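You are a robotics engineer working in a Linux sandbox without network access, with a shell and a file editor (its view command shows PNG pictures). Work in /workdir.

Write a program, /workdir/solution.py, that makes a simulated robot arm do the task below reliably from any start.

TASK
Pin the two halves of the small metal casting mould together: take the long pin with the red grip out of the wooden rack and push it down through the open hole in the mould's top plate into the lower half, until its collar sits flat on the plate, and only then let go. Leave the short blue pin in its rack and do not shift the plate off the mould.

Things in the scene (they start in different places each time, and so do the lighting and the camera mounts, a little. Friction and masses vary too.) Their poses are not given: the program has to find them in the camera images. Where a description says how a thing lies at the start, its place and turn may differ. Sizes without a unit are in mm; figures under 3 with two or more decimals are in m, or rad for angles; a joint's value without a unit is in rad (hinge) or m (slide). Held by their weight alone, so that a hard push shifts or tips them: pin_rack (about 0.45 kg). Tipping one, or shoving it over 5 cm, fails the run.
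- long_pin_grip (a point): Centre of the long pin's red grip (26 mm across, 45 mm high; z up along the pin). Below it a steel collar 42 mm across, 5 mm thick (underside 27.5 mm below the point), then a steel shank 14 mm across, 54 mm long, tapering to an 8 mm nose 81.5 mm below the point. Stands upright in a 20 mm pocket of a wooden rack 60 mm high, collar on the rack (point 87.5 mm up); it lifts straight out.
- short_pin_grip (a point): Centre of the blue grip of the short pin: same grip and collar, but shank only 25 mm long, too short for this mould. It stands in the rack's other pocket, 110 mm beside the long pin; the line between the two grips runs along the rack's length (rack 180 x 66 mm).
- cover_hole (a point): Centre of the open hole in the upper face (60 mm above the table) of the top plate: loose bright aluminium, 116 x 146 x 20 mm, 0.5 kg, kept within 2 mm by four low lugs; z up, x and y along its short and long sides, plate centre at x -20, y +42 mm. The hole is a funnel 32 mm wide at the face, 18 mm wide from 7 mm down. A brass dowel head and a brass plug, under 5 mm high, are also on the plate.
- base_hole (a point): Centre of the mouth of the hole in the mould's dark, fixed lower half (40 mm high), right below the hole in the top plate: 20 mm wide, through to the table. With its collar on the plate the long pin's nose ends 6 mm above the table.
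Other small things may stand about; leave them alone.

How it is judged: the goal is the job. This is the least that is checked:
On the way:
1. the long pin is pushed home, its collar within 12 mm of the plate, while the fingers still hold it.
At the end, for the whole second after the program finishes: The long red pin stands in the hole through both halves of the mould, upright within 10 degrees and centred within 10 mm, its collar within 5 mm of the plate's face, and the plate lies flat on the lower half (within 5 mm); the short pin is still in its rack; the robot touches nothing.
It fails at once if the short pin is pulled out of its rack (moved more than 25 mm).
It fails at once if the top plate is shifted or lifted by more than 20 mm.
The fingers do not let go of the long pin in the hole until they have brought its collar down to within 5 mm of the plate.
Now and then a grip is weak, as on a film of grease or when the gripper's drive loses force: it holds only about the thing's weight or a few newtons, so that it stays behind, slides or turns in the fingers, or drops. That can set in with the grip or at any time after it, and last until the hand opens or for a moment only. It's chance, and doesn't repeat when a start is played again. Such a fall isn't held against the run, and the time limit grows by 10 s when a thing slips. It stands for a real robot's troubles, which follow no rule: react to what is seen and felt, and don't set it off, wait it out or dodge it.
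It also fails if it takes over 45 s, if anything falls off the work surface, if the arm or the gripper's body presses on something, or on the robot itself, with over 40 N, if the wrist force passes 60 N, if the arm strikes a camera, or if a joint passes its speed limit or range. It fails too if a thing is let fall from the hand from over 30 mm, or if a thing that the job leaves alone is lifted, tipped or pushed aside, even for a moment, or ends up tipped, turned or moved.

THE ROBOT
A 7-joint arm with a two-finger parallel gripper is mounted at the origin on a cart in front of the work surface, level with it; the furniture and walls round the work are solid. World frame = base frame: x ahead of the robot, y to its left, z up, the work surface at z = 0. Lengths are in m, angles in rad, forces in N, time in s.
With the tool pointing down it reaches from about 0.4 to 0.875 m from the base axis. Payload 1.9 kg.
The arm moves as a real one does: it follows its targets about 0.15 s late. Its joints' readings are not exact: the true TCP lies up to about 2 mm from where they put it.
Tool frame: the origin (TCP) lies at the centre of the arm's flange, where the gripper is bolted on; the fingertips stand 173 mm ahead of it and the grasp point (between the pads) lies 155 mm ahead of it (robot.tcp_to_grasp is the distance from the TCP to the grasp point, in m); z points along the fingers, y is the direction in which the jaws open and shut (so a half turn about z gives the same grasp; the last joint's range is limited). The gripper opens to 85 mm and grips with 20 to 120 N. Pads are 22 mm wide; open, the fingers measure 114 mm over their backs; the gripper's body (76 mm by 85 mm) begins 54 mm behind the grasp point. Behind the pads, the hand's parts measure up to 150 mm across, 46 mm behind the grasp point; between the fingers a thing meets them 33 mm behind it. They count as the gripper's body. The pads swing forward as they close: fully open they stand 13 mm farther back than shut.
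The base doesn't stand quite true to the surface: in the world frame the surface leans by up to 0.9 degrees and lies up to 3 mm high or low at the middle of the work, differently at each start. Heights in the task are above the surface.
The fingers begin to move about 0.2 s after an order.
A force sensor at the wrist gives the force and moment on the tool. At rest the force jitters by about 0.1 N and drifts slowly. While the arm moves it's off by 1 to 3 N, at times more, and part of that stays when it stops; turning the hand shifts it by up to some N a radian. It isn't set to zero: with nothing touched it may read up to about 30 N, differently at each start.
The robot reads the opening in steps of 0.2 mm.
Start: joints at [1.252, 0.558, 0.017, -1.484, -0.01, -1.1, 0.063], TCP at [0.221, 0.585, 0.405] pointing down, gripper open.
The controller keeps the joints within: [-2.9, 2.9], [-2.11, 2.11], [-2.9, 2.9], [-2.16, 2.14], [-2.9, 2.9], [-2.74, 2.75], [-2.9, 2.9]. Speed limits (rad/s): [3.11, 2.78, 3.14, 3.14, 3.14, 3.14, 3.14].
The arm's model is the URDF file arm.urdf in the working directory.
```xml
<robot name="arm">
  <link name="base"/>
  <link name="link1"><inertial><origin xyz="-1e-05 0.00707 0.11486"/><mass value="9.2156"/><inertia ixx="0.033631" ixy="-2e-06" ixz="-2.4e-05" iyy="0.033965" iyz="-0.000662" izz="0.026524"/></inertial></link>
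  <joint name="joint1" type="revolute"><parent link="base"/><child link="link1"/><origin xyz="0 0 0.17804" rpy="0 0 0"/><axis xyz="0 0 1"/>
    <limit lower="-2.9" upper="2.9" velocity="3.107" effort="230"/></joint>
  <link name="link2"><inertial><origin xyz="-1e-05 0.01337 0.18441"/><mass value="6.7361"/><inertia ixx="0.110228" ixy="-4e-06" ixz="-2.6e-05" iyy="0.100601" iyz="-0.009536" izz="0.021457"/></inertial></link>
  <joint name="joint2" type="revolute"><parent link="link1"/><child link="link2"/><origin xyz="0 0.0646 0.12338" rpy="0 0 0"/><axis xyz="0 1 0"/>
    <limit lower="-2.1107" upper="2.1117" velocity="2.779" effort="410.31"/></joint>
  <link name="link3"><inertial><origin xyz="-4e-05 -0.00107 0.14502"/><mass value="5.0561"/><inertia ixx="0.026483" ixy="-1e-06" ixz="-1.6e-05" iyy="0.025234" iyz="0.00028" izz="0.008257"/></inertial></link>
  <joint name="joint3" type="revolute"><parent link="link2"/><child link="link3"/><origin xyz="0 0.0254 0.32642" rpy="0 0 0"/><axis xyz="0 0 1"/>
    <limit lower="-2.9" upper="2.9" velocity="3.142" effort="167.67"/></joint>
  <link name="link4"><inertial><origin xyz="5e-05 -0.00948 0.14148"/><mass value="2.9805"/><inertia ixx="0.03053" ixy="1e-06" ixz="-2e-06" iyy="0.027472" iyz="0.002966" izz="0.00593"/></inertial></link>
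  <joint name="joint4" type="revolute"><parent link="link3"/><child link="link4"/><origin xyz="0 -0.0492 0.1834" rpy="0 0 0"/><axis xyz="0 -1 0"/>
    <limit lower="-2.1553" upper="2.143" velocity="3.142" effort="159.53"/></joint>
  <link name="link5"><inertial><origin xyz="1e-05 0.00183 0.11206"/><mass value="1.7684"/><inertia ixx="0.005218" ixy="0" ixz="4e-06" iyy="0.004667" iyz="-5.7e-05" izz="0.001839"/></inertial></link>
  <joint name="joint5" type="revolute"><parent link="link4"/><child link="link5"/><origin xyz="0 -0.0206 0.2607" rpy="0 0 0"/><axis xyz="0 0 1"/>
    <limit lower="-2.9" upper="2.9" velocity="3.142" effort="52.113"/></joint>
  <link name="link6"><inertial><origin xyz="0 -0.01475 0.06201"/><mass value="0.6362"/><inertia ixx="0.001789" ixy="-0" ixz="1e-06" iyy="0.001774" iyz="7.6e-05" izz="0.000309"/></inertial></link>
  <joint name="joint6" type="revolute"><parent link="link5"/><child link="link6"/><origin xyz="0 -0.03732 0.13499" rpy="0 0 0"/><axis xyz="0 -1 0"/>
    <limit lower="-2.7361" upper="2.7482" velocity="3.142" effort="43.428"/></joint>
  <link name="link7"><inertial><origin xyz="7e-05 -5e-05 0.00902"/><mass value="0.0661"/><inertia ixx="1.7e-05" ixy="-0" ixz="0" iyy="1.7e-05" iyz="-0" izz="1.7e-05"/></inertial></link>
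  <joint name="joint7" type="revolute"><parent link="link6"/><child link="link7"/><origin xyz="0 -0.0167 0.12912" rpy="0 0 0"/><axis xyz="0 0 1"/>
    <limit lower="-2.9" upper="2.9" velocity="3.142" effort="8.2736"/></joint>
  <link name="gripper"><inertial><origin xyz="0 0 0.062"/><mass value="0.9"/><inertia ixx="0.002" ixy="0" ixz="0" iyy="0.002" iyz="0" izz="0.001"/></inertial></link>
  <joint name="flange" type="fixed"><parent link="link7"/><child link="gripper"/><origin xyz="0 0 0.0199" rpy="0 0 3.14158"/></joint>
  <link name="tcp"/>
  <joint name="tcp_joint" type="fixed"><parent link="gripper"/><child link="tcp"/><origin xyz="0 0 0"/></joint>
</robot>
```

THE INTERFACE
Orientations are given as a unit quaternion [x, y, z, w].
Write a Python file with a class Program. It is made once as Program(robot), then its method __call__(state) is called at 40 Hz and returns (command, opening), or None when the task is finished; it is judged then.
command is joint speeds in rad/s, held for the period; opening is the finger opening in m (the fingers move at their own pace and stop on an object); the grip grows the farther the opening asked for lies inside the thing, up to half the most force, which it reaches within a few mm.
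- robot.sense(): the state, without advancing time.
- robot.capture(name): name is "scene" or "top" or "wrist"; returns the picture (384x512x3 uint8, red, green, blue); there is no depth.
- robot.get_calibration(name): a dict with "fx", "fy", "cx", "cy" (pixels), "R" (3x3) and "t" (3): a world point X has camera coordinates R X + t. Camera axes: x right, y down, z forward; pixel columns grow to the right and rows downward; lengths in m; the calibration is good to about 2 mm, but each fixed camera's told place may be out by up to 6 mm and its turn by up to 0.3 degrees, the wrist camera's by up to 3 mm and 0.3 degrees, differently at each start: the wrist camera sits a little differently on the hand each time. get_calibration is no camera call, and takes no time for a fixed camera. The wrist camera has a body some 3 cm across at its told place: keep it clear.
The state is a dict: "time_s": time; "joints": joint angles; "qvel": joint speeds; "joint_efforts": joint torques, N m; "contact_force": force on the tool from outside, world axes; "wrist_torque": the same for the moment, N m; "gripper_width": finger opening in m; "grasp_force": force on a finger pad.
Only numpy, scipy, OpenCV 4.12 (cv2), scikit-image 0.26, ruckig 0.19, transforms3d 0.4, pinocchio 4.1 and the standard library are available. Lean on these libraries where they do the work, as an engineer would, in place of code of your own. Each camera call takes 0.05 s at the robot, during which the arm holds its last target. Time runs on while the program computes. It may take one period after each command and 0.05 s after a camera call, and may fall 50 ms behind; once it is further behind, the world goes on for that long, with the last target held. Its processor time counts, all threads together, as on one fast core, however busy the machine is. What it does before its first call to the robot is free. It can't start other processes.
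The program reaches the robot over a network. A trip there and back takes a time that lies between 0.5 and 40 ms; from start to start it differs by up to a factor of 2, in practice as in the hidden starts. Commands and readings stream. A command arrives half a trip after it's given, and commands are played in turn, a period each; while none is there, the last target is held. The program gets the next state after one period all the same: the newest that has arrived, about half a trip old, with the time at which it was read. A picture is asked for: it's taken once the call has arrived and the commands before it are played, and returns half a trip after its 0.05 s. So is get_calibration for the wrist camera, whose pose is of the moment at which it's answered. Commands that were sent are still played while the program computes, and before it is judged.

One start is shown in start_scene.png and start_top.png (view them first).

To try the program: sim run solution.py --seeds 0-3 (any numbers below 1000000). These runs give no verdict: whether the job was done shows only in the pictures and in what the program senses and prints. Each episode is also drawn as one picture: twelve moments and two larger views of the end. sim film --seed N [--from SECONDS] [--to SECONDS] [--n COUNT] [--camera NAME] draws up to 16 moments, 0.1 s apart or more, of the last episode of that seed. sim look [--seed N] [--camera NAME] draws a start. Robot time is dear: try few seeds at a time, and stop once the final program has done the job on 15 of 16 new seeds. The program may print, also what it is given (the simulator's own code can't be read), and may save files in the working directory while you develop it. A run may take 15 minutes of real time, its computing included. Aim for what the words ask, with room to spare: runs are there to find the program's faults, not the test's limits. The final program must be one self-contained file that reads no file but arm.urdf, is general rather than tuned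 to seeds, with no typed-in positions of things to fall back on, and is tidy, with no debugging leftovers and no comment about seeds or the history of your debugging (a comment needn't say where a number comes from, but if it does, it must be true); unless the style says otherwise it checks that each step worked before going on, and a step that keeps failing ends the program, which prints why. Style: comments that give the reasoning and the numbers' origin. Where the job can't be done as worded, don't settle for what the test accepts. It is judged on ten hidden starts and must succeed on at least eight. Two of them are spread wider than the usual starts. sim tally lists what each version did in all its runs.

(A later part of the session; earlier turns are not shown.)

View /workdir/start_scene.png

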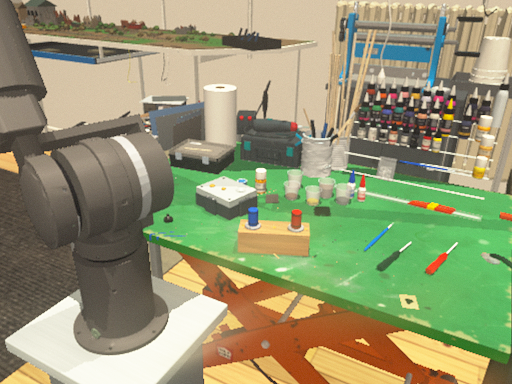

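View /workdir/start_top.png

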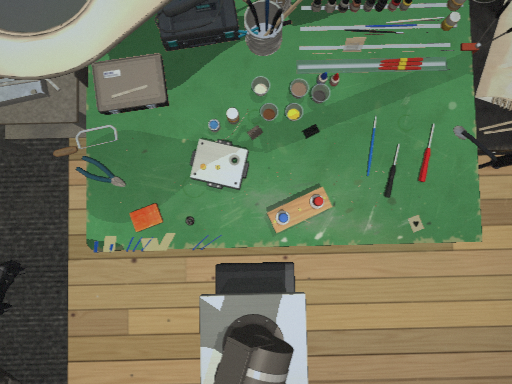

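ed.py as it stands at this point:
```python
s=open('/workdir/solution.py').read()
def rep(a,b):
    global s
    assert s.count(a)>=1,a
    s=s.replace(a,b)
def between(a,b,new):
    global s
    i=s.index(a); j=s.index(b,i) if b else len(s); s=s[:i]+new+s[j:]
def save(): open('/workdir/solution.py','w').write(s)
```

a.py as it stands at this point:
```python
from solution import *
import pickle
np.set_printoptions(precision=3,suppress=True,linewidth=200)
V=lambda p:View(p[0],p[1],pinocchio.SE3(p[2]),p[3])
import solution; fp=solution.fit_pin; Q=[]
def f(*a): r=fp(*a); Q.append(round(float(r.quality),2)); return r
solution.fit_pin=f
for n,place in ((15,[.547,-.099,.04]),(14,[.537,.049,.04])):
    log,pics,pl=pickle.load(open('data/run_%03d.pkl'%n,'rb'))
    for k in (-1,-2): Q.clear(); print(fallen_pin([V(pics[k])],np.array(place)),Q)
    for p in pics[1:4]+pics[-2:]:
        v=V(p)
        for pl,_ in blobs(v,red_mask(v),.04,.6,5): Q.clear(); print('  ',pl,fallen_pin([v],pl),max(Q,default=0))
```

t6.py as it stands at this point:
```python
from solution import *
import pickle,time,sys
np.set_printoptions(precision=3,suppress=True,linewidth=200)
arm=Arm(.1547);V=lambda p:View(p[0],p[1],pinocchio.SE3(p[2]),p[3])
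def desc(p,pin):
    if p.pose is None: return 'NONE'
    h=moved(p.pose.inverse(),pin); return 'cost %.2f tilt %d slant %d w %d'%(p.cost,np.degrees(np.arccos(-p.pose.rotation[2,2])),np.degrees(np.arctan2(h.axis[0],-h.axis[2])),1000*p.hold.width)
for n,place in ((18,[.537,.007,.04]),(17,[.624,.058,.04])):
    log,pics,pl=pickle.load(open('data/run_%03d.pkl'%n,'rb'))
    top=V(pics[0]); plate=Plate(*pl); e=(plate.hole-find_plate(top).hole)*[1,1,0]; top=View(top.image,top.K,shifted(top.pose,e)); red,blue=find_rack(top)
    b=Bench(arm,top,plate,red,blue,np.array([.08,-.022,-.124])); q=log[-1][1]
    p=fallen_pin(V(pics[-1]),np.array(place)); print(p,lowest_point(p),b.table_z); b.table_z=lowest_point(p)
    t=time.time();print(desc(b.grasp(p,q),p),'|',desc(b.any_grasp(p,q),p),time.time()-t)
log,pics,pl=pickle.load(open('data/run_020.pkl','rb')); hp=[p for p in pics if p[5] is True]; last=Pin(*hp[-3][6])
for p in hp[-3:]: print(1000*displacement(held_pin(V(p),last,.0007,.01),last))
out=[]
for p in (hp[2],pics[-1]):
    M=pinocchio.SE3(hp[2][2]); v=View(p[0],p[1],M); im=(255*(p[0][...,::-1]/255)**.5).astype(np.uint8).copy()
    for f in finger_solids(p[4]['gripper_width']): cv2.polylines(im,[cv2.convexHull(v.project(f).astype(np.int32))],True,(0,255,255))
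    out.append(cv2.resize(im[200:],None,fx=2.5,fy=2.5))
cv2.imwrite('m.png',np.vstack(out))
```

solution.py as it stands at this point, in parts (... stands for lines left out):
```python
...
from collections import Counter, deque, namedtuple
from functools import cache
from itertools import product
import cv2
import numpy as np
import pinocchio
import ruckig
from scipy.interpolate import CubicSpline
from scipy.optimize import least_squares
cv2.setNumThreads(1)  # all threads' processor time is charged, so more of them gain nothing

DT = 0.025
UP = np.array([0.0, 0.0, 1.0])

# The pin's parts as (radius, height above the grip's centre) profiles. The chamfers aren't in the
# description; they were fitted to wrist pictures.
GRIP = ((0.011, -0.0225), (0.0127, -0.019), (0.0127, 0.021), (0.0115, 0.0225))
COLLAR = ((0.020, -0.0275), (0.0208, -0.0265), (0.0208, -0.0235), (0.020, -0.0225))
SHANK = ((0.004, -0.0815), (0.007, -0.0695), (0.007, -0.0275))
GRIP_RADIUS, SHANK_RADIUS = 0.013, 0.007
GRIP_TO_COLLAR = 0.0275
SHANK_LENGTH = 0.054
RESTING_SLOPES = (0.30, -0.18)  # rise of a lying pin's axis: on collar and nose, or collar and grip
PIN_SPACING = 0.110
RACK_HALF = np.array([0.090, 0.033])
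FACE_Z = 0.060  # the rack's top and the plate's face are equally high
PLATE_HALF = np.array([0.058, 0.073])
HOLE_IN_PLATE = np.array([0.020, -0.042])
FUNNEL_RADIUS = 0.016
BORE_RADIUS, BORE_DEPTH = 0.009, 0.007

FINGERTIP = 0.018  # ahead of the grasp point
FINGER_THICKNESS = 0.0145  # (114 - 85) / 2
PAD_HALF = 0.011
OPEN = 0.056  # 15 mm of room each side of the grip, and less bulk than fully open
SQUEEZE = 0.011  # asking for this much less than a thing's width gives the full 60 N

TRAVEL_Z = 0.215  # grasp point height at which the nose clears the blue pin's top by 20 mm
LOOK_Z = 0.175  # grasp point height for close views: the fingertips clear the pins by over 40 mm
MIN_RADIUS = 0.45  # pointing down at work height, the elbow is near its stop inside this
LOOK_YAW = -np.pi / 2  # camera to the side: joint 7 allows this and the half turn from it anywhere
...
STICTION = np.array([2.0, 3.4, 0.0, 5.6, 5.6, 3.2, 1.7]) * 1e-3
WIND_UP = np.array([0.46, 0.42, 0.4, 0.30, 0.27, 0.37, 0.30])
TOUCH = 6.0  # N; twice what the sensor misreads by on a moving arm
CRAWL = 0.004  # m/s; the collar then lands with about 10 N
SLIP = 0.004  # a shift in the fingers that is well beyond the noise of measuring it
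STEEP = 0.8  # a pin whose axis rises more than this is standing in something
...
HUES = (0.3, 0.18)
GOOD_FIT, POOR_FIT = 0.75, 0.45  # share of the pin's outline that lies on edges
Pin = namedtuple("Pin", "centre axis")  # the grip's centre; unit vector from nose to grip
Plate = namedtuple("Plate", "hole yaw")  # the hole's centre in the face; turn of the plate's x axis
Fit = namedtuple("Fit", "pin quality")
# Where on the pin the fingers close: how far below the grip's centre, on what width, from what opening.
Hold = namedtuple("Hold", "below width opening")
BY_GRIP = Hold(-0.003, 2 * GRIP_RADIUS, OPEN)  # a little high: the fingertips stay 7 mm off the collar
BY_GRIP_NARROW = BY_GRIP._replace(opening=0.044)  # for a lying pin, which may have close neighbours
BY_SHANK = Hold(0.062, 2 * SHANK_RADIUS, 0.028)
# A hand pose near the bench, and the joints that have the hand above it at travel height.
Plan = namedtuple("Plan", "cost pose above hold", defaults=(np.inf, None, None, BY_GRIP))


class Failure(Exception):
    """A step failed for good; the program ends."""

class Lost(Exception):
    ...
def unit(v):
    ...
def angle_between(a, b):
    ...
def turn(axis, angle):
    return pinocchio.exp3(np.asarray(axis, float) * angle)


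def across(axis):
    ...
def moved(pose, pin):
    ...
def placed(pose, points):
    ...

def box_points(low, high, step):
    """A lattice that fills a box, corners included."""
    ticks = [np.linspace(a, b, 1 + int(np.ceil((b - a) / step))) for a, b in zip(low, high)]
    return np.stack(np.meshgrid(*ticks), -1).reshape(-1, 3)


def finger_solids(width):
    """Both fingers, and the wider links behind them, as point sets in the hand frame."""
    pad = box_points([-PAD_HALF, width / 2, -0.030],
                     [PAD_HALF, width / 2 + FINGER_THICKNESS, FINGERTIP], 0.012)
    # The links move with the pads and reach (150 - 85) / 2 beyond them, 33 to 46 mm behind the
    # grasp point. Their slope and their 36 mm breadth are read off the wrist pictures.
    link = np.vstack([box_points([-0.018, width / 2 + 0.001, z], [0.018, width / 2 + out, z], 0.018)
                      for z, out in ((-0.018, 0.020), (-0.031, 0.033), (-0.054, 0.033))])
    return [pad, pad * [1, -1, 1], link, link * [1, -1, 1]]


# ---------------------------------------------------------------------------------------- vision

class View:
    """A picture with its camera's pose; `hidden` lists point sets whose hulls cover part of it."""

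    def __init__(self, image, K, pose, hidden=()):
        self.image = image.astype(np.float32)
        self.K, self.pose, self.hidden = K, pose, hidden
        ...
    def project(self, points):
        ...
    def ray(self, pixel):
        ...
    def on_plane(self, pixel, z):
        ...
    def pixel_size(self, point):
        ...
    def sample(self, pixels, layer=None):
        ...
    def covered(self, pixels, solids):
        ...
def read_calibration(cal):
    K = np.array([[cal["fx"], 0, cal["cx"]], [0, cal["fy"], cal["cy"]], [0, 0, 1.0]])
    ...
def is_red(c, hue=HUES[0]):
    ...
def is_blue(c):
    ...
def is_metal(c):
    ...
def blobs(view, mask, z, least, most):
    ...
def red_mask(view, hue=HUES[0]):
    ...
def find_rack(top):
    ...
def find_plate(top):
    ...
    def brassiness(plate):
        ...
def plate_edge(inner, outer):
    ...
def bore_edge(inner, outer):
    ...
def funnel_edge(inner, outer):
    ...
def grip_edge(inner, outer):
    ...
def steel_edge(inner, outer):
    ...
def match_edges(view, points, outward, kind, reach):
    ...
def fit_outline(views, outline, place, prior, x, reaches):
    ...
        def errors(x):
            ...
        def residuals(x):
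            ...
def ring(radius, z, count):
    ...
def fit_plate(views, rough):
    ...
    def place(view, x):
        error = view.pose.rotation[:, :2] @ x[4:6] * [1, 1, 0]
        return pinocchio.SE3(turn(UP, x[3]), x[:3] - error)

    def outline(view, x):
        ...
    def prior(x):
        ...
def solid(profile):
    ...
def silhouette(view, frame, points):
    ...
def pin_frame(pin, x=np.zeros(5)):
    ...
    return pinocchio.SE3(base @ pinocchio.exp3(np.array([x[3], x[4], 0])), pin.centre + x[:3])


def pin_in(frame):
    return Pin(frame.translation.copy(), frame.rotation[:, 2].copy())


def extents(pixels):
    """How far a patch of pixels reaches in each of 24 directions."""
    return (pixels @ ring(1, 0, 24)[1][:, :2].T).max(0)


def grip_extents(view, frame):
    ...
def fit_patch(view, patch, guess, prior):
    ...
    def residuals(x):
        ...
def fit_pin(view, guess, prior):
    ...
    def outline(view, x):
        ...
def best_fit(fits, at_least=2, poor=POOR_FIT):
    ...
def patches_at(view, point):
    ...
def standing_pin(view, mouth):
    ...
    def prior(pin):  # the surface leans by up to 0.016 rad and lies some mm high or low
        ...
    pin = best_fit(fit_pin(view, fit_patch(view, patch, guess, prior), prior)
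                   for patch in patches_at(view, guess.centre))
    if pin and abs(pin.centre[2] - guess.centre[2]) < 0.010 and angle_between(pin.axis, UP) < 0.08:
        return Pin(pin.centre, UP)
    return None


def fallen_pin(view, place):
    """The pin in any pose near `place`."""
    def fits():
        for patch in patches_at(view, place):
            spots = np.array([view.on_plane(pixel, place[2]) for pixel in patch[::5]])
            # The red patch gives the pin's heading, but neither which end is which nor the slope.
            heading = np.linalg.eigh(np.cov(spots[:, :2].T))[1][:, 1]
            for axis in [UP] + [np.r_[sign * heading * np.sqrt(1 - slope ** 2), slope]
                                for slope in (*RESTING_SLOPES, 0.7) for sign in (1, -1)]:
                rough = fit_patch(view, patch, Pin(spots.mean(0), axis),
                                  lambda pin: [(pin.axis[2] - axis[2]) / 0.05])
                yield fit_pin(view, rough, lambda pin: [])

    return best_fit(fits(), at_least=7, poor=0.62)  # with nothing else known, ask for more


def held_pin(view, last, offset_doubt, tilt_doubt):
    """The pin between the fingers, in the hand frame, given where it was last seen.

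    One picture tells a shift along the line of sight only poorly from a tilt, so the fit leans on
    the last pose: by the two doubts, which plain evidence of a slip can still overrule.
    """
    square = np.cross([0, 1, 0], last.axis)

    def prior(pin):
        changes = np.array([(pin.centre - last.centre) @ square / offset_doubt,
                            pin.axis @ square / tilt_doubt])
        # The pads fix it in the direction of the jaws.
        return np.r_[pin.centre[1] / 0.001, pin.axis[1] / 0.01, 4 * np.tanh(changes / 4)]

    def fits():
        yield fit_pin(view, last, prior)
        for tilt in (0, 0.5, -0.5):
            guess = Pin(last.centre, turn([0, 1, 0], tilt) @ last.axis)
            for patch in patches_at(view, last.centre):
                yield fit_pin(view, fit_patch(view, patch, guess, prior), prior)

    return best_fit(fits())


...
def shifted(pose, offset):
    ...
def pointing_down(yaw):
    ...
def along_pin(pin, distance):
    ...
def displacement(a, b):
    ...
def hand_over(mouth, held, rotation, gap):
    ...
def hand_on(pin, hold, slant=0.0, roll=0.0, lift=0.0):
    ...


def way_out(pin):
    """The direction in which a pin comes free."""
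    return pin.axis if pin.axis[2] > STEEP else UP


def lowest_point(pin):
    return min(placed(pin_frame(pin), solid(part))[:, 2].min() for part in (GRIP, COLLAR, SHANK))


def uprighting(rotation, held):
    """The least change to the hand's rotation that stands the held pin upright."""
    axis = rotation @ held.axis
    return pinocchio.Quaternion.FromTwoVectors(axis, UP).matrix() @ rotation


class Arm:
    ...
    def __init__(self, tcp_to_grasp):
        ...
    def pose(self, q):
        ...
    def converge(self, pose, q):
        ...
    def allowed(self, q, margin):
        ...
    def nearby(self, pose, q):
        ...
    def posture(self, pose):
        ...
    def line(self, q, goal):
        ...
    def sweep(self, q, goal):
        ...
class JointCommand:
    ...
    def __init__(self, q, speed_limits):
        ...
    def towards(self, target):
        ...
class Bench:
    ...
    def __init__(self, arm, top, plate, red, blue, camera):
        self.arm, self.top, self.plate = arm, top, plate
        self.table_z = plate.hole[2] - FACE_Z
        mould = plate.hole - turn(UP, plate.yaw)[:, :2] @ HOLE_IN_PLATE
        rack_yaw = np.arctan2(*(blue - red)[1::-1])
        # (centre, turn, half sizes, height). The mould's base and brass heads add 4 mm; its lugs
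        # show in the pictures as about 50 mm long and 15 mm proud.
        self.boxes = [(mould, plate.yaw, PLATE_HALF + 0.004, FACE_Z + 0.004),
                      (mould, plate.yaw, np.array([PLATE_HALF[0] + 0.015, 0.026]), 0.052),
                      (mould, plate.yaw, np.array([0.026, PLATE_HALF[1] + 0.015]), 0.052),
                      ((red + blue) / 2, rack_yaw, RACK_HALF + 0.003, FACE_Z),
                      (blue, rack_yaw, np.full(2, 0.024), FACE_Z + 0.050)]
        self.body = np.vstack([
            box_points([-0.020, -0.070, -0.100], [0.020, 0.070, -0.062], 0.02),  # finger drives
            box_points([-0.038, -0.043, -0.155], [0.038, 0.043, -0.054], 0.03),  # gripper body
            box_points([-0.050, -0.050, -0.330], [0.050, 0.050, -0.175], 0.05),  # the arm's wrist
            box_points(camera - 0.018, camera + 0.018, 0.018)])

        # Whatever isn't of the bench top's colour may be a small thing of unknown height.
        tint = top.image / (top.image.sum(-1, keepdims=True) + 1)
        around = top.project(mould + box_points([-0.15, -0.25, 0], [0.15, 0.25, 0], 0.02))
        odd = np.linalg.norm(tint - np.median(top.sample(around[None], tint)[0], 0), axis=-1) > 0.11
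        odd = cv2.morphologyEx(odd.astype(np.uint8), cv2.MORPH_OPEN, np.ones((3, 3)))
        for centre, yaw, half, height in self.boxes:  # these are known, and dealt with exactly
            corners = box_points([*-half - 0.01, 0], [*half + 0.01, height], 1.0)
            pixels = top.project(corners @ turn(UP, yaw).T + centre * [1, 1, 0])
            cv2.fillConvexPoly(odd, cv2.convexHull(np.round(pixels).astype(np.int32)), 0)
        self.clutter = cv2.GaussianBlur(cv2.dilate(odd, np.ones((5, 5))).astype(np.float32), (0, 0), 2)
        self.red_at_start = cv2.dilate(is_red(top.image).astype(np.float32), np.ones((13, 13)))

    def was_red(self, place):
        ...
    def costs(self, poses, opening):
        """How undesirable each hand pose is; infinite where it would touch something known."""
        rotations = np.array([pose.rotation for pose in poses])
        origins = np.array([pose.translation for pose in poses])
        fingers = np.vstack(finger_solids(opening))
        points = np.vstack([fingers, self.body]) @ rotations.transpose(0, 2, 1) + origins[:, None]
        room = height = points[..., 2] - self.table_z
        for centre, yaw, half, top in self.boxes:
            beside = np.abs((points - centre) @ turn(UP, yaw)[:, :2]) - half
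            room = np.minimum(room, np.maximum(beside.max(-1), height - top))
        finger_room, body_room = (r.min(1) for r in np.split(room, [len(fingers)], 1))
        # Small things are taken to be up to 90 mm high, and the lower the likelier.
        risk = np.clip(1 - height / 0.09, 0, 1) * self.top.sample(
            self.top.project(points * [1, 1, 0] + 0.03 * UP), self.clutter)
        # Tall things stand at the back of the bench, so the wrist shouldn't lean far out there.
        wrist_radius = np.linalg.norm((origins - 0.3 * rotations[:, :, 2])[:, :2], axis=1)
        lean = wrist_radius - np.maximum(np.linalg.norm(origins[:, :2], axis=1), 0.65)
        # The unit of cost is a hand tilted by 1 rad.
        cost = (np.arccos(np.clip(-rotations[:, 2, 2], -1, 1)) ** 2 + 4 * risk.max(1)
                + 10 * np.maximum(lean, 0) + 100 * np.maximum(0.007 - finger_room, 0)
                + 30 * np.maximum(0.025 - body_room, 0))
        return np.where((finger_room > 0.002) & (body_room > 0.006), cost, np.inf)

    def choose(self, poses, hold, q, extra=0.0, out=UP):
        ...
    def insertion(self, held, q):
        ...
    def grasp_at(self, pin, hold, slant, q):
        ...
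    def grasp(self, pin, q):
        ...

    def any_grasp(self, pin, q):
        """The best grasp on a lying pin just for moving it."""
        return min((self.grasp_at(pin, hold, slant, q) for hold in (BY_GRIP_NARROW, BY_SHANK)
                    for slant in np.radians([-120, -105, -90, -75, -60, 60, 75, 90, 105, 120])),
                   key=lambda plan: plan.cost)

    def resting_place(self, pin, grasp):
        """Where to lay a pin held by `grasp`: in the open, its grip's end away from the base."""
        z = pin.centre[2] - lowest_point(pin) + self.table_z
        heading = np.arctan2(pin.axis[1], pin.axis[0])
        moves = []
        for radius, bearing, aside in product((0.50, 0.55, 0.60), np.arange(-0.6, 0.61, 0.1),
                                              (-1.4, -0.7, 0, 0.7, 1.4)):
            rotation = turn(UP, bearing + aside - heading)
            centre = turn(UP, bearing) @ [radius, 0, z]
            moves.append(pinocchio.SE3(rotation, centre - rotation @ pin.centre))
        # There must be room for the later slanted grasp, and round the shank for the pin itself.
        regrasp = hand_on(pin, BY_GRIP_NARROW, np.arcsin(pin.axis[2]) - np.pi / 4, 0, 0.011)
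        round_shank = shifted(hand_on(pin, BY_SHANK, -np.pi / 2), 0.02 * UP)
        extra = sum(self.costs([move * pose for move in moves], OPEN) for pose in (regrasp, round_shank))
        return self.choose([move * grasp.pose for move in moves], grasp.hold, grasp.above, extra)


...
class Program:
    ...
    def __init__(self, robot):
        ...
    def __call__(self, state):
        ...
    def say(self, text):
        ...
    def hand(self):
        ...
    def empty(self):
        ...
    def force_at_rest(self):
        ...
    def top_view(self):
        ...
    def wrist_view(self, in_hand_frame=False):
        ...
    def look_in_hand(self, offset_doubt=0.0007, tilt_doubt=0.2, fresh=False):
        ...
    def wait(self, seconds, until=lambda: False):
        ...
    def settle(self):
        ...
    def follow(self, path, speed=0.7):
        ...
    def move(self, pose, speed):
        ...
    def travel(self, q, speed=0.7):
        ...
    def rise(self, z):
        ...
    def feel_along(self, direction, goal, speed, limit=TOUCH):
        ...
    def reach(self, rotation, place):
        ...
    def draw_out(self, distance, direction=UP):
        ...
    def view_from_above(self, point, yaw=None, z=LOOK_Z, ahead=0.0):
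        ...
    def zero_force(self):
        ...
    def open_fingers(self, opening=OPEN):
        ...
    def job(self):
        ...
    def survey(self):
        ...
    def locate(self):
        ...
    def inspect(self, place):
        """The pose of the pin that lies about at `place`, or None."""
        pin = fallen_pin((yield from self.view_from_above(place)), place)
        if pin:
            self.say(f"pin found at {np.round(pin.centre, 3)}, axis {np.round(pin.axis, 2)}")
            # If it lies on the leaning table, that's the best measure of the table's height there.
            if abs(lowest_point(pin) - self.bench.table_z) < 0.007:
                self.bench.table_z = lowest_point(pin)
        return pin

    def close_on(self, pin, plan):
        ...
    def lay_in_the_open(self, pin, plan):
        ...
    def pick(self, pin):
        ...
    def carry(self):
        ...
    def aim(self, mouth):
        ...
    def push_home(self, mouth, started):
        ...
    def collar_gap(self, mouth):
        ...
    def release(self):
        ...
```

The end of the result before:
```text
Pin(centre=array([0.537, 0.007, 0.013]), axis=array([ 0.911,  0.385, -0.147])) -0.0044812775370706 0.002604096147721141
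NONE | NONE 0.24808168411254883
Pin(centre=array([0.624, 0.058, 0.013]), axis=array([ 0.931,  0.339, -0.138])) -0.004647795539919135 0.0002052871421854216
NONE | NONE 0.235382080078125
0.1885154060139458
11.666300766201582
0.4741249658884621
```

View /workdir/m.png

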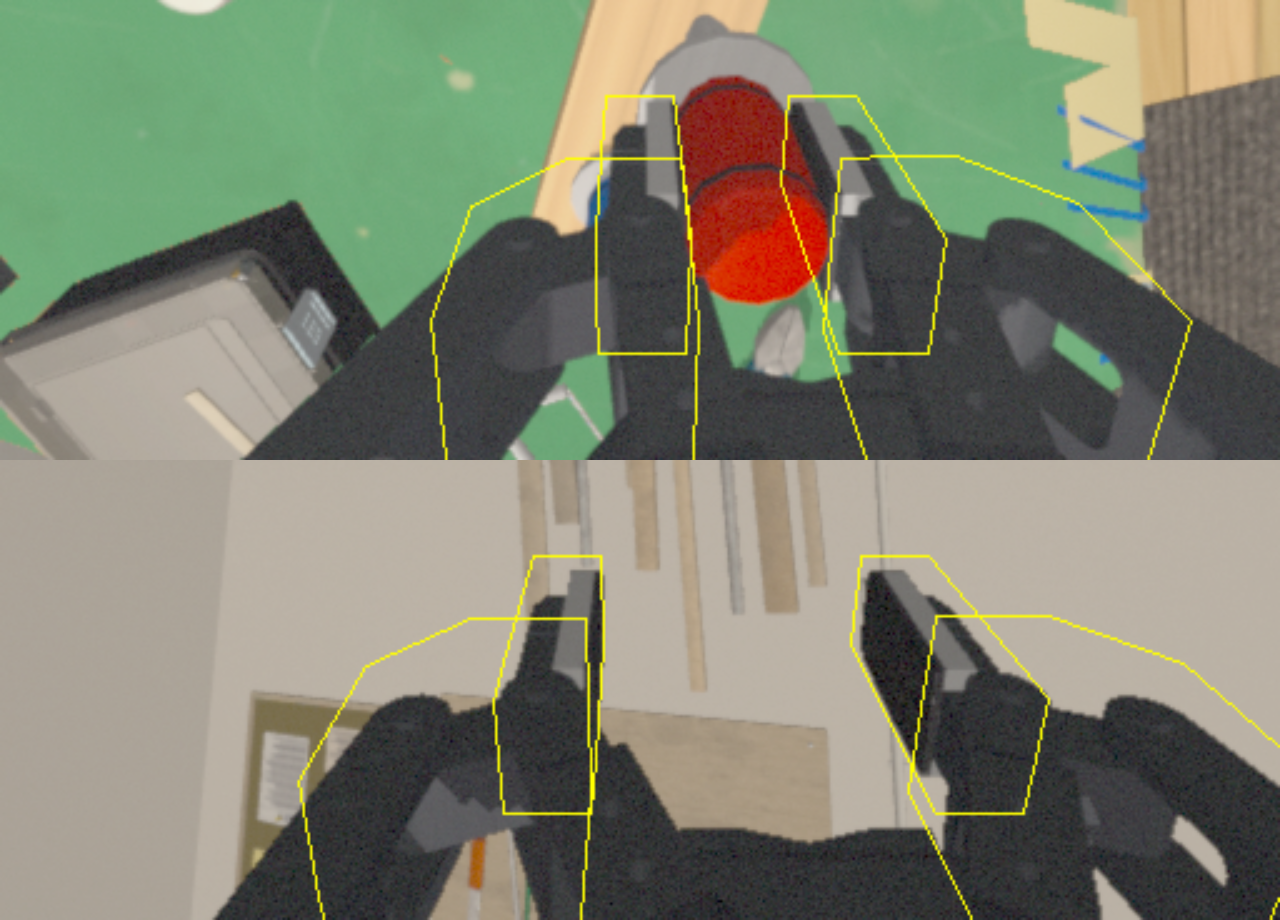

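```bash
cd /workdir; python - <<'E'
from ed import *
between("def finger_solids","# ----",'''def finger_solids(width):
    """Both fingers, and the wider links behind them, as point sets in the hand frame."""
    def solid_of(sections, half_breadth):
        return np.vstack([box_points([-half_breadth, width / 2, z], [half_breadth, width / 2 + out, z], 0.012)
                          for z, out in sections])

    # (place along z, thickness). A finger is (114 - 85) / 2 thick and the link that moves with it
    # reaches (150 - 85) / 2; the tapers and the links' breadth are read off the wrist pictures.
    pad = solid_of(((0.018, 0.008), (0.006, 0.0145), (-0.012, 0.0145), (-0.030, 0.0145)), 0.011)
    link = solid_of(((-0.026, 0.016), (-0.033, 0.0325), (-0.054, 0.0325)), 0.018)
    return [pad, pad * [1, -1, 1], link, link * [1, -1, 1]]


''')
between("FINGERTIP =","OPEN =","")
rep("((0.011, -0.0225), (0.0127, -0.019), (0.0127, 0.021), (0.0115, 0.0225))","((0.011, -0.0225), (0.0126, -0.019), (0.0126, 0.021), (0.0114, 0.0225))")
rep("(0.0208, -0.0265), (0.0208, -0.0235)","(0.0206, -0.0265), (0.0206, -0.0235)")
rep("RESTING_SLOPES = (0.30, -0.18)","RESTING_SLOPES = (0.30, -0.17)")
rep('''        self.table_z = plate.hole[2] - FACE_Z
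''','''        self.level = plate.hole[2] - FACE_Z  # of the table under the mould
        self.table_z = self.level  # of the table where the hand goes down to it
''')
rep("np.maximum(beside.max(-1), height - top)","np.maximum(beside.max(-1), points[..., 2] - self.level - top)")
between("            # If it lies on the leaning","        return pin\n\n    def close_on",'''            # The table leans, so a pin lying on it is as good a measure of its height as the mould.
            if abs(lowest_point(pin) - self.bench.level) < 0.008:
                self.bench.table_z = (lowest_point(pin) + self.bench.level) / 2
''')
save()
E
sed -i 's/b.table_z=lowest_point(p)/b.table_z=(lowest_point(p)+b.level)\/2/' t6.py; python t6.py; python t4.py | tail -4
```

```text
Pin(centre=array([0.537, 0.007, 0.012]), axis=array([ 0.913,  0.384, -0.135])) -0.0048835796608196255 0.002604096147721141
NONE | NONE 0.2763404846191406
Pin(centre=array([0.624, 0.058, 0.02 ]), axis=array([ 0.94 ,  0.34 , -0.005])) -0.0008740210335649382 0.0002052871421854216
NONE | cost 1.49 tilt 36 slant 119 w 14 0.2598395347595215
0.2555611995222477
0.27996663375692615
0.43379922890173467
13 5 [0.3 0.3 1.2 4.1]
13 6 [0.8 0.8 1.  4.2]
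13 7 [0.6 0.5 0.7 4.1]
[1.  1.3 1.8 2. ]
```

```bash
cd /workdir; cat > a.py <<'E'
from solution import *
import pickle
np.set_printoptions(precision=3,suppress=True,linewidth=200)
out=[];V=lambda p:View(p[0],p[1],pinocchio.SE3(p[2]),p[3])
for n,place in ((18,[.537,.007,.04]),(17,[.624,.058,.04])):
    log,pics,pl=pickle.load(open('data/run_%03d.pkl'%n,'rb')); v=V(pics[-1]); p=fallen_pin(v,np.array(place)); im=pics[-1][0]
    plate=Plate(*pl); mould=plate.hole - turn(UP, plate.yaw)[:, :2] @ HOLE_IN_PLATE
    print([ (np.abs((along_pin(p,d)-mould)@turn(UP,plate.yaw)[:,:2])-PLATE_HALF,along_pin(p,d)[2]) for d in (0,.062)])
    top=V(pics[0]); e=(plate.hole-find_plate(top).hole)*[1,1,0]; red,blue=[x+e for x in find_rack(top)]
    print('rack',np.abs((along_pin(p,.062)-(red+blue)/2)@turn(UP,np.arctan2(*(blue-red)[1::-1]))[:,:2])-RACK_HALF)
    c=np.maximum(v.project(along_pin(p,.025)).astype(int)-65,0); t=cv2.resize(im[c[1]:c[1]+130,c[0]:c[0]+130,::-1],None,fx=6,fy=6,interpolation=cv2.INTER_CUBIC); F=pin_frame(p)
    for part in (GRIP,COLLAR,SHANK):
        for u in v.project(placed(F,silhouette(v,F,solid(part))[0])): cv2.circle(t,tuple(((u-c+.5)*6).astype(int).tolist()),2,(255,255,0),-1)
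    out.append(t)
cv2.imwrite('m.png',np.hstack(out))
E
python a.py
```

View /workdir/m.png

```text
[(array([0.006, 0.029]), np.float64(0.012345548458605882)), (array([-0.035,  0.075]), np.float64(0.020738621067021436))]
rack [ 0.028 -0.012]
[(array([-0.014,  0.034]), np.float64(0.01960684203680192)), (array([-0.041,  0.043]), np.float64(0.019920465404664085))]
rack [0.093 0.117]
```

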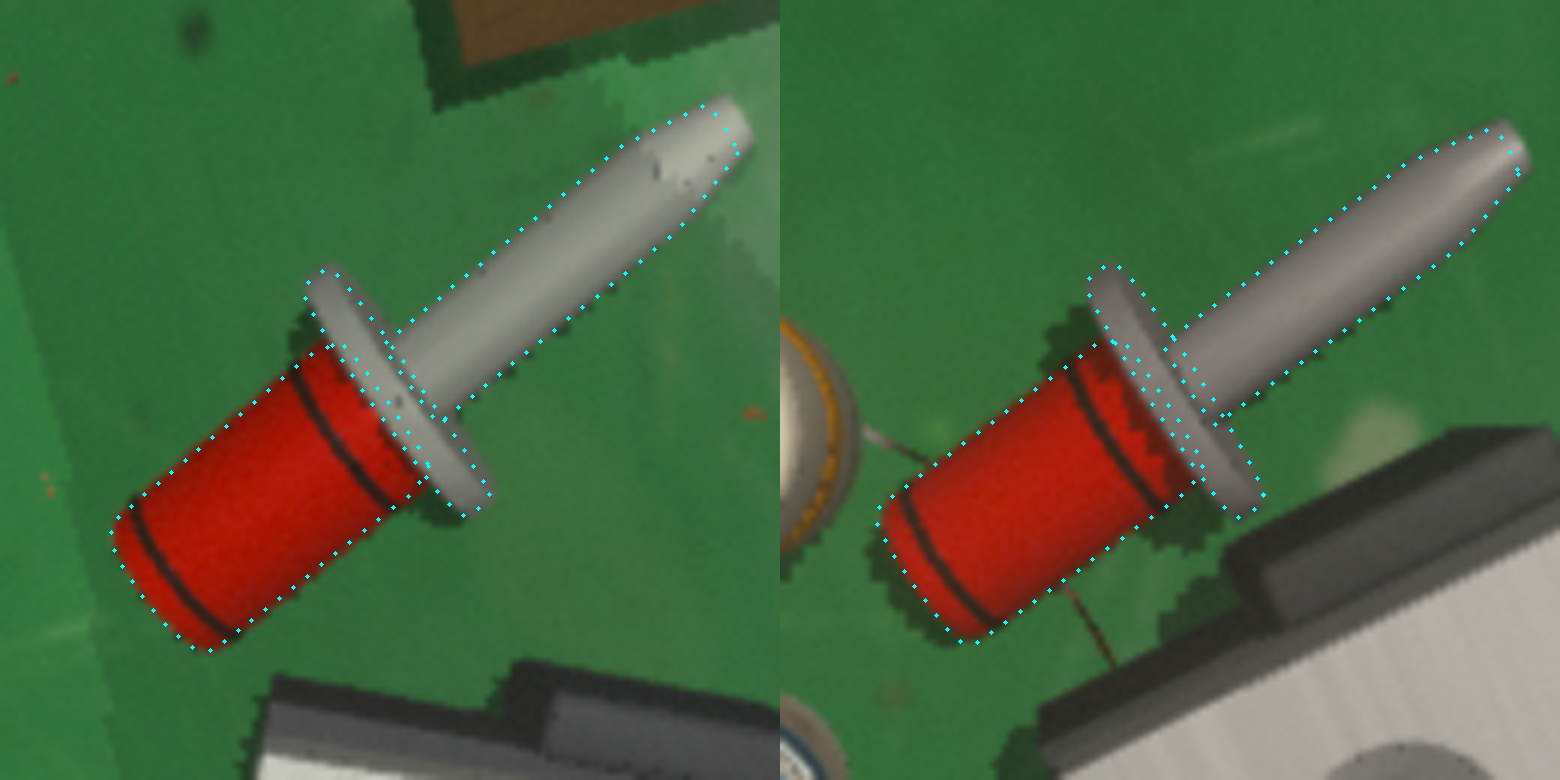

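```bash
cd /workdir; python - <<'E'
from ed import *
rep('''def fallen_pin(view, place):
    """The pin in any pose near `place`."""''','''def fallen_pin(view, place, table_z):
    """The pin in any pose near `place`."""''')
between("    return best_fit(fits(), at_least=7","def held_pin",'''    pin = best_fit(fits(), at_least=7, poor=0.62)  # with nothing else known, ask for more
    if pin is None:
        return None
    # One picture leaves the height some mm in doubt. If the pin seems to rest on the table, use that.
    slope = min(RESTING_SLOPES, key=lambda s: abs(s - pin.axis[2]))
    if abs(lowest_point(pin) - table_z) < 0.010 and abs(pin.axis[2] - slope) < 0.2:
        return fit_pin(view, pin, lambda p: [(lowest_point(p) - table_z) / 0.001,
                                             (p.axis[2] - slope) / 0.01]).pin
    return pin


''')
i=s.index("def lowest_point"); j=s.index("def uprighting"); import ed
blk=ed.s[ed.s.index("def lowest_point"):ed.s.index("def uprighting")]
rep(blk,""); rep("def extents(",blk+"def extents(")
rep("self.view_from_above(place)), place)","self.view_from_above(place)), place, self.bench.table_z)")
between("            # The table leans, so a pin","        return pin\n\n    def close_on","")
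rep('''        self.level = plate.hole[2] - FACE_Z  # of the table under the mould
        self.table_z = self.level  # of the table where the hand goes down to it
''','''        self.table_z = plate.hole[2] - FACE_Z
''')
rep("points[..., 2] - self.level - top","height - top")
rep("BY_SHANK = Hold(0.062, 2 * SHANK_RADIUS, 0.028)","BY_SHANK = Hold(0.062, 2 * SHANK_RADIUS, 0.028)\nBY_NECK = BY_SHANK._replace(below=0.046)")
between("        return min((self.grasp_at(pin, hold, slant, q) for hold","    def resting_place",'''        # The slants are limited so that the fingers' links don't lean onto the collar.
        options = ((BY_GRIP_NARROW, (60, 75, 90, 105)), (BY_NECK, (90, 105, 120)),
                   (BY_SHANK, (60, 75, 90, 105, 120)))
        return min((self.grasp_at(pin, hold, sign * np.radians(slant), q)
                    for hold, slants in options for slant in slants for sign in (-1, 1)),
                   key=lambda plan: plan.cost)

''')
save()
E
sed -i 's/np.array(place)); print(p,lowest_point(p),b.table_z); b.table_z=.*/np.array(place),b.table_z); print(p,lowest_point(p),b.table_z)/' t6.py; python t6.py
(cat solution.py dbg_tail.py; echo "DROP_DELAY=0.25"; cat drop_tail.py) > drop.py; sim run drop.py --seeds 13-16 | grep -v "d=0.0 q=\[0.[789]"
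```

```text
Pin(centre=array([0.537, 0.007, 0.018]), axis=array([ 0.909,  0.381, -0.17 ])) 0.001943012101087438 0.002604096147721141
NONE | NONE 0.27814435958862305
Pin(centre=array([0.623, 0.058, 0.016]), axis=array([ 0.926,  0.339, -0.168])) 1.2969342542090007e-05 0.0002052871421854216
NONE | cost 1.12 tilt 29 slant -119 w 14 0.30229878425598145
0.2555611995222477
0.27996663375692615
0.43379922890173467
seed 13: ran (27.82 s, 1.36 s of it while the program computed)
  peaks (forces smoothed over 0.04 s; joint_speed as a share of its limit): {'wrist_N': 22.34, 'joint_speed': 0.73}
  printed:
      4.6 s  hole at [0.5231 0.0799 0.0627]
      5.8 s     pick [ 0.4593 -0.0781  0.0889] q=[0.95, 0.95]
      5.8 s     grasp cost 0.07 tilt 0 held [0. 0. 3.] [ 0.  0. -1.] w 0.026
      8.9 s     in hand [-0.0813  0.2787  2.8405] [-0.0007 -0.0043 -1.    ] d=1.1 q=[0.92, 0.92] w=24.8 f=59
     11.7 s     in hand failed q []
     11.7 s  the pin has left the fingers; starting again
     14.6 s  pin found at [0.536 0.008 0.018], axis [ 0.86  0.48 -0.17]
     14.6 s     pick [0.5356 0.0078 0.0183] q=[0.15, 0.07, 0.55, 0.58, 0.73, 0.55, 0.81, 0.5, 0.68, 0.98]
     14.6 s  the pin lies badly; moving it into the open first
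     14.6 s     grasp cost 0.77 tilt 15 held [-46.   0.   8.] [-1.  0. -0.] w 0.014
     24.1 s        feel 1.55s True [-0.2578 -0.048  -0.4259]
     26.2 s  pin found at [ 0.554 -0.233  0.01 ], axis [ 0.54  0.84 -0.1 ]
     26.2 s  giving up: there's no way to grip the pin where it is
    /workdir/data/run_021.pkl [0.15, 0.07, 0.55, 0.58, 0.73, 0.55, 0.81, 0.5, 0.68, 0.98, 0.52, 0.73, 0.55, 0.92, 0.6, 0.73, 0.43]
seed 14: ran (38.04 s, 2.58 s of it while the program computed)
  peaks (forces smoothed over 0.04 s; joint_speed as a share of its limit): {'wrist_N': 29.61, 'joint_speed': 0.73}
  printed:
      4.5 s  hole at [0.5876 0.117  0.0602]
      5.9 s     pick [ 0.429  -0.1057  0.0883] q=[0.92, 0.81]
      5.9 s     grasp cost 0.20 tilt 10 held [0.5209 0.     2.9544] [-0.1736  0.     -0.9848] w 0.026
      9.0 s     in hand [0.8927 0.6444 3.5795] [-0.1749 -0.0001 -0.9846] d=0.8 q=[0.83, 0.85] w=24.8 f=59
     12.1 s     in hand failed q []
     12.1 s  the pin has left the fingers; starting again
     14.0 s  pin found at [0.615 0.013 0.028], axis [ 0.75 -0.59  0.29]
     14.0 s     pick [0.6149 0.0127 0.0278] q=[0.58, 0.58, 0.93, 0.69, 0.76, 0.6, 0.66, 0.74]
     14.0 s     grasp cost 4.17 tilt 25 held [ 4.7725  0.     10.3549] [ 0.766   0.     -0.6428] w 0.026
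     17.6 s        feel 0.92s True [-1.853  -1.5364 12.7991]
     17.6 s  the fingers touched something on the way to the pin; starting again
     20.5 s  pin found at [0.615 0.012 0.028], axis [ 0.75 -0.59  0.3 ]
     20.5 s     pick [0.6149 0.0123 0.0279] q=[0.58, 0.58, 0.93, 0.69, 0.76, 0.6, 0.66, 0.74, 0.27, 0.63, 0.96, 0.68, 0.84, 0.55, 0.73, 0.8]
     20.5 s     grasp cost 4.09 tilt 25 held [ 4.7725  0.     10.3549] [ 0.766  -0.     -0.6428] w 0.026
     23.7 s        feel 0.93s True [-1.865  -1.3122 12.2739]
     23.7 s  the fingers touched something on the way to the pin; starting again
     26.6 s  pin found at [0.615 0.012 0.028], axis [ 0.75 -0.59  0.29]
     26.6 s     pick [0.6149 0.0123 0.0279] q=[0.58, 0.58, 0.93, 0.69, 0.76, 0.6, 0.66, 0.74, 0.27, 0.63, 0.96, 0.68, 0.84, 0.55, 0.73, 0.8, 0.29, 0.61, 0.96, 0.7, 0.85, 0.6, 0.73, 0.8]
     26.6 s     grasp cost 4.09 tilt 25 held [ 4.7725  0.     10.3549] [ 0.766  -0.     -0.6428] w 0.026
     29.8 s        feel 0.92s True [-1.5615 -0.8731 12.5617]
     29.8 s  the fingers touched something on the way to the pin; starting again
     32.7 s  pin found at [0.615 0.012 0.028], axis [ 0.75 -0.59  0.29]
     32.7 s     pick [0.6149 0.0123 0.0279] q=[0.58, 0.58, 0.93, 0.69, 0.76, 0.6, 0.66, 0.74, 0.27, 0.63, 0.96, 0.68, 0.84, 0.55, 0.73, 0.8, 0.29, 0.61, 0.96, 0.7, 0.85, 0.6, 0.73, 0.8, 0.31, 0.63, 0.96, 0.72, 0.84, 0.58, 0.75, 0.8]
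     32.7 s     grasp cost 4.11 tilt 25 held [ 4.7725  0.     10.3549] [ 0.766  -0.     -0.6428] w 0.026
     35.9 s        feel 0.92s True [-1.7692 -1.4635 12.3369]
     35.9 s  the fingers touched something on the way to the pin; starting again
     36.7 s  giving up: the pin was lost five times
    /workdir/data/run_022.pkl [0.58, 0.58, 0.93, 0.69, 0.76, 0.6, 0.66, 0.74, 0.27, 0.63, 0.96, 0.68, 0.84, 0.55, 0.73, 0.8, 0.29, 0.61, 0.96, 0.7, 0.85, 0.6, 0.73, 0.8, 0.31, 0.63, 0.96, 0.72, 0.84, 0.58, 0.75, 0.8]
seed 15: ran (34.32 s, 1.75 s of it while the program computed)
  peaks (forces smoothed over 0.04 s; joint_speed as a share of its limit): {'wrist_N': 24.56, 'joint_speed': 0.73}
  printed:
      5.6 s  hole at [ 0.4043 -0.3601  0.0564]
      7.4 s     pick [0.4153 0.1063 0.0873] q=[0.97, 0.94]
      7.4 s     grasp cost 0.31 tilt 10 held [0.5209 0.     2.9544] [-0.1736  0.     -0.9848] w 0.026
     10.8 s     in hand [0.9304 0.9283 3.15  ] [-0.1748  0.0017 -0.9846] d=1.2 q=[0.82, 0.84] w=24.8 f=59
     14.3 s     in hand failed q []
     14.3 s  the pin has left the fingers; starting again
     16.6 s  pin found at [ 0.5   -0.12   0.013], axis [ 0.29 -0.94 -0.17]
     16.6 s     pick [ 0.5005 -0.1204  0.0129] q=[0.26, 0.62, 0.64, 0.51, 0.86, 0.54, 0.6, 0.8]
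     16.6 s     grasp cost 2.96 tilt 40 held [-2.9019  0.     11.0263] [-0.866  0.    -0.5  ] w 0.026
     22.1 s     in hand [-2.9502  1.1816 11.0217] [-0.8726 -0.0013 -0.4884] d=2.1 q=[0.9, 0.91] w=23.6 f=60
     31.3 s        feel 2.40s True [0.72   1.3633 7.0802]
     31.3 s  collar down (felt; gap -2.1 mm)
     32.9 s  done: the pin stands in the mould with its collar on the plate
    /workdir/data/run_023.pkl [0.73, 0.72, 0.72, 0.54, 0.54, 0.74, 0.74, 0.73, 0.73]
seed 16: ran (35.47 s, 2.1 s of it while the program computed)
  peaks (forces smoothed over 0.04 s; joint_speed as a share of its limit): {'wrist_N': 18.35, 'joint_speed': 0.73}
  printed:
      4.7 s  hole at [0.4346 0.1716 0.0635]
      6.1 s     pick [ 0.4566 -0.0787  0.0922] q=[0.93, 0.95]
      6.1 s     grasp cost 0.10 tilt 0 held [0. 0. 3.] [ 0.  0. -1.] w 0.026
      9.1 s     in hand [0.0597 0.1628 3.1514] [-0.0014 -0.0024 -1.    ] d=0.8 q=[0.8, 0.82] w=24.8 f=60
      9.9 s  the pin has left the fingers; starting again
     11.4 s     pick [ 0.4592 -0.0791  0.0919] q=[0.8, 0.82, 0.96, 0.96]
     11.4 s     grasp cost 0.10 tilt 0 held [0. 0. 3.] [ 0.  0. -1.] w 0.026
     14.5 s     in hand [0.5727 0.2549 3.1137] [-0.0024 -0.0007 -1.    ] d=0.9 q=[0.84, 0.84] w=24.8 f=59
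     17.4 s     in hand failed q []
     17.4 s  the pin has left the fingers; starting again
     19.3 s  pin found at [0.475 0.11  0.031], axis [-0.02  0.95  0.3 ]
     19.3 s     pick [0.4753 0.1104 0.0313] q=[0.58, 0.93, 0.65, 0.75, 0.78, 0.83, 0.64, 0.9]
     19.3 s     grasp cost 1.96 tilt 30 held [-4.7725  0.     10.3549] [-0.766  -0.     -0.6428] w 0.026
     23.8 s     in hand [-5.4291  0.3818 11.5437] [-0.7737 -0.005  -0.6335] d=1.0 q=[0.91, 0.86] w=23.4 f=60
     32.5 s        feel 2.16s True [ 0.7905 -1.3929  8.087 ]
     32.5 s  collar down (felt; gap -1.5 mm)
     34.1 s  done: the pin stands in the mould with its collar on the plate
    /workdir/data/run_024.pkl [0.73, 0.68, 0.68, 0.28, 0.28, 0.36, 0.36, 0.75, 0.75]
seed 13 drawn, picture: /workdir/pics/film_27_13.png
seed 14 drawn, picture: /workdir/pics/film_27_14.png
seed 15 drawn, picture: /workdir/pics/film_27_15.png
seed 16 drawn, picture: /workdir/pics/film_27_16.png
4 run
```

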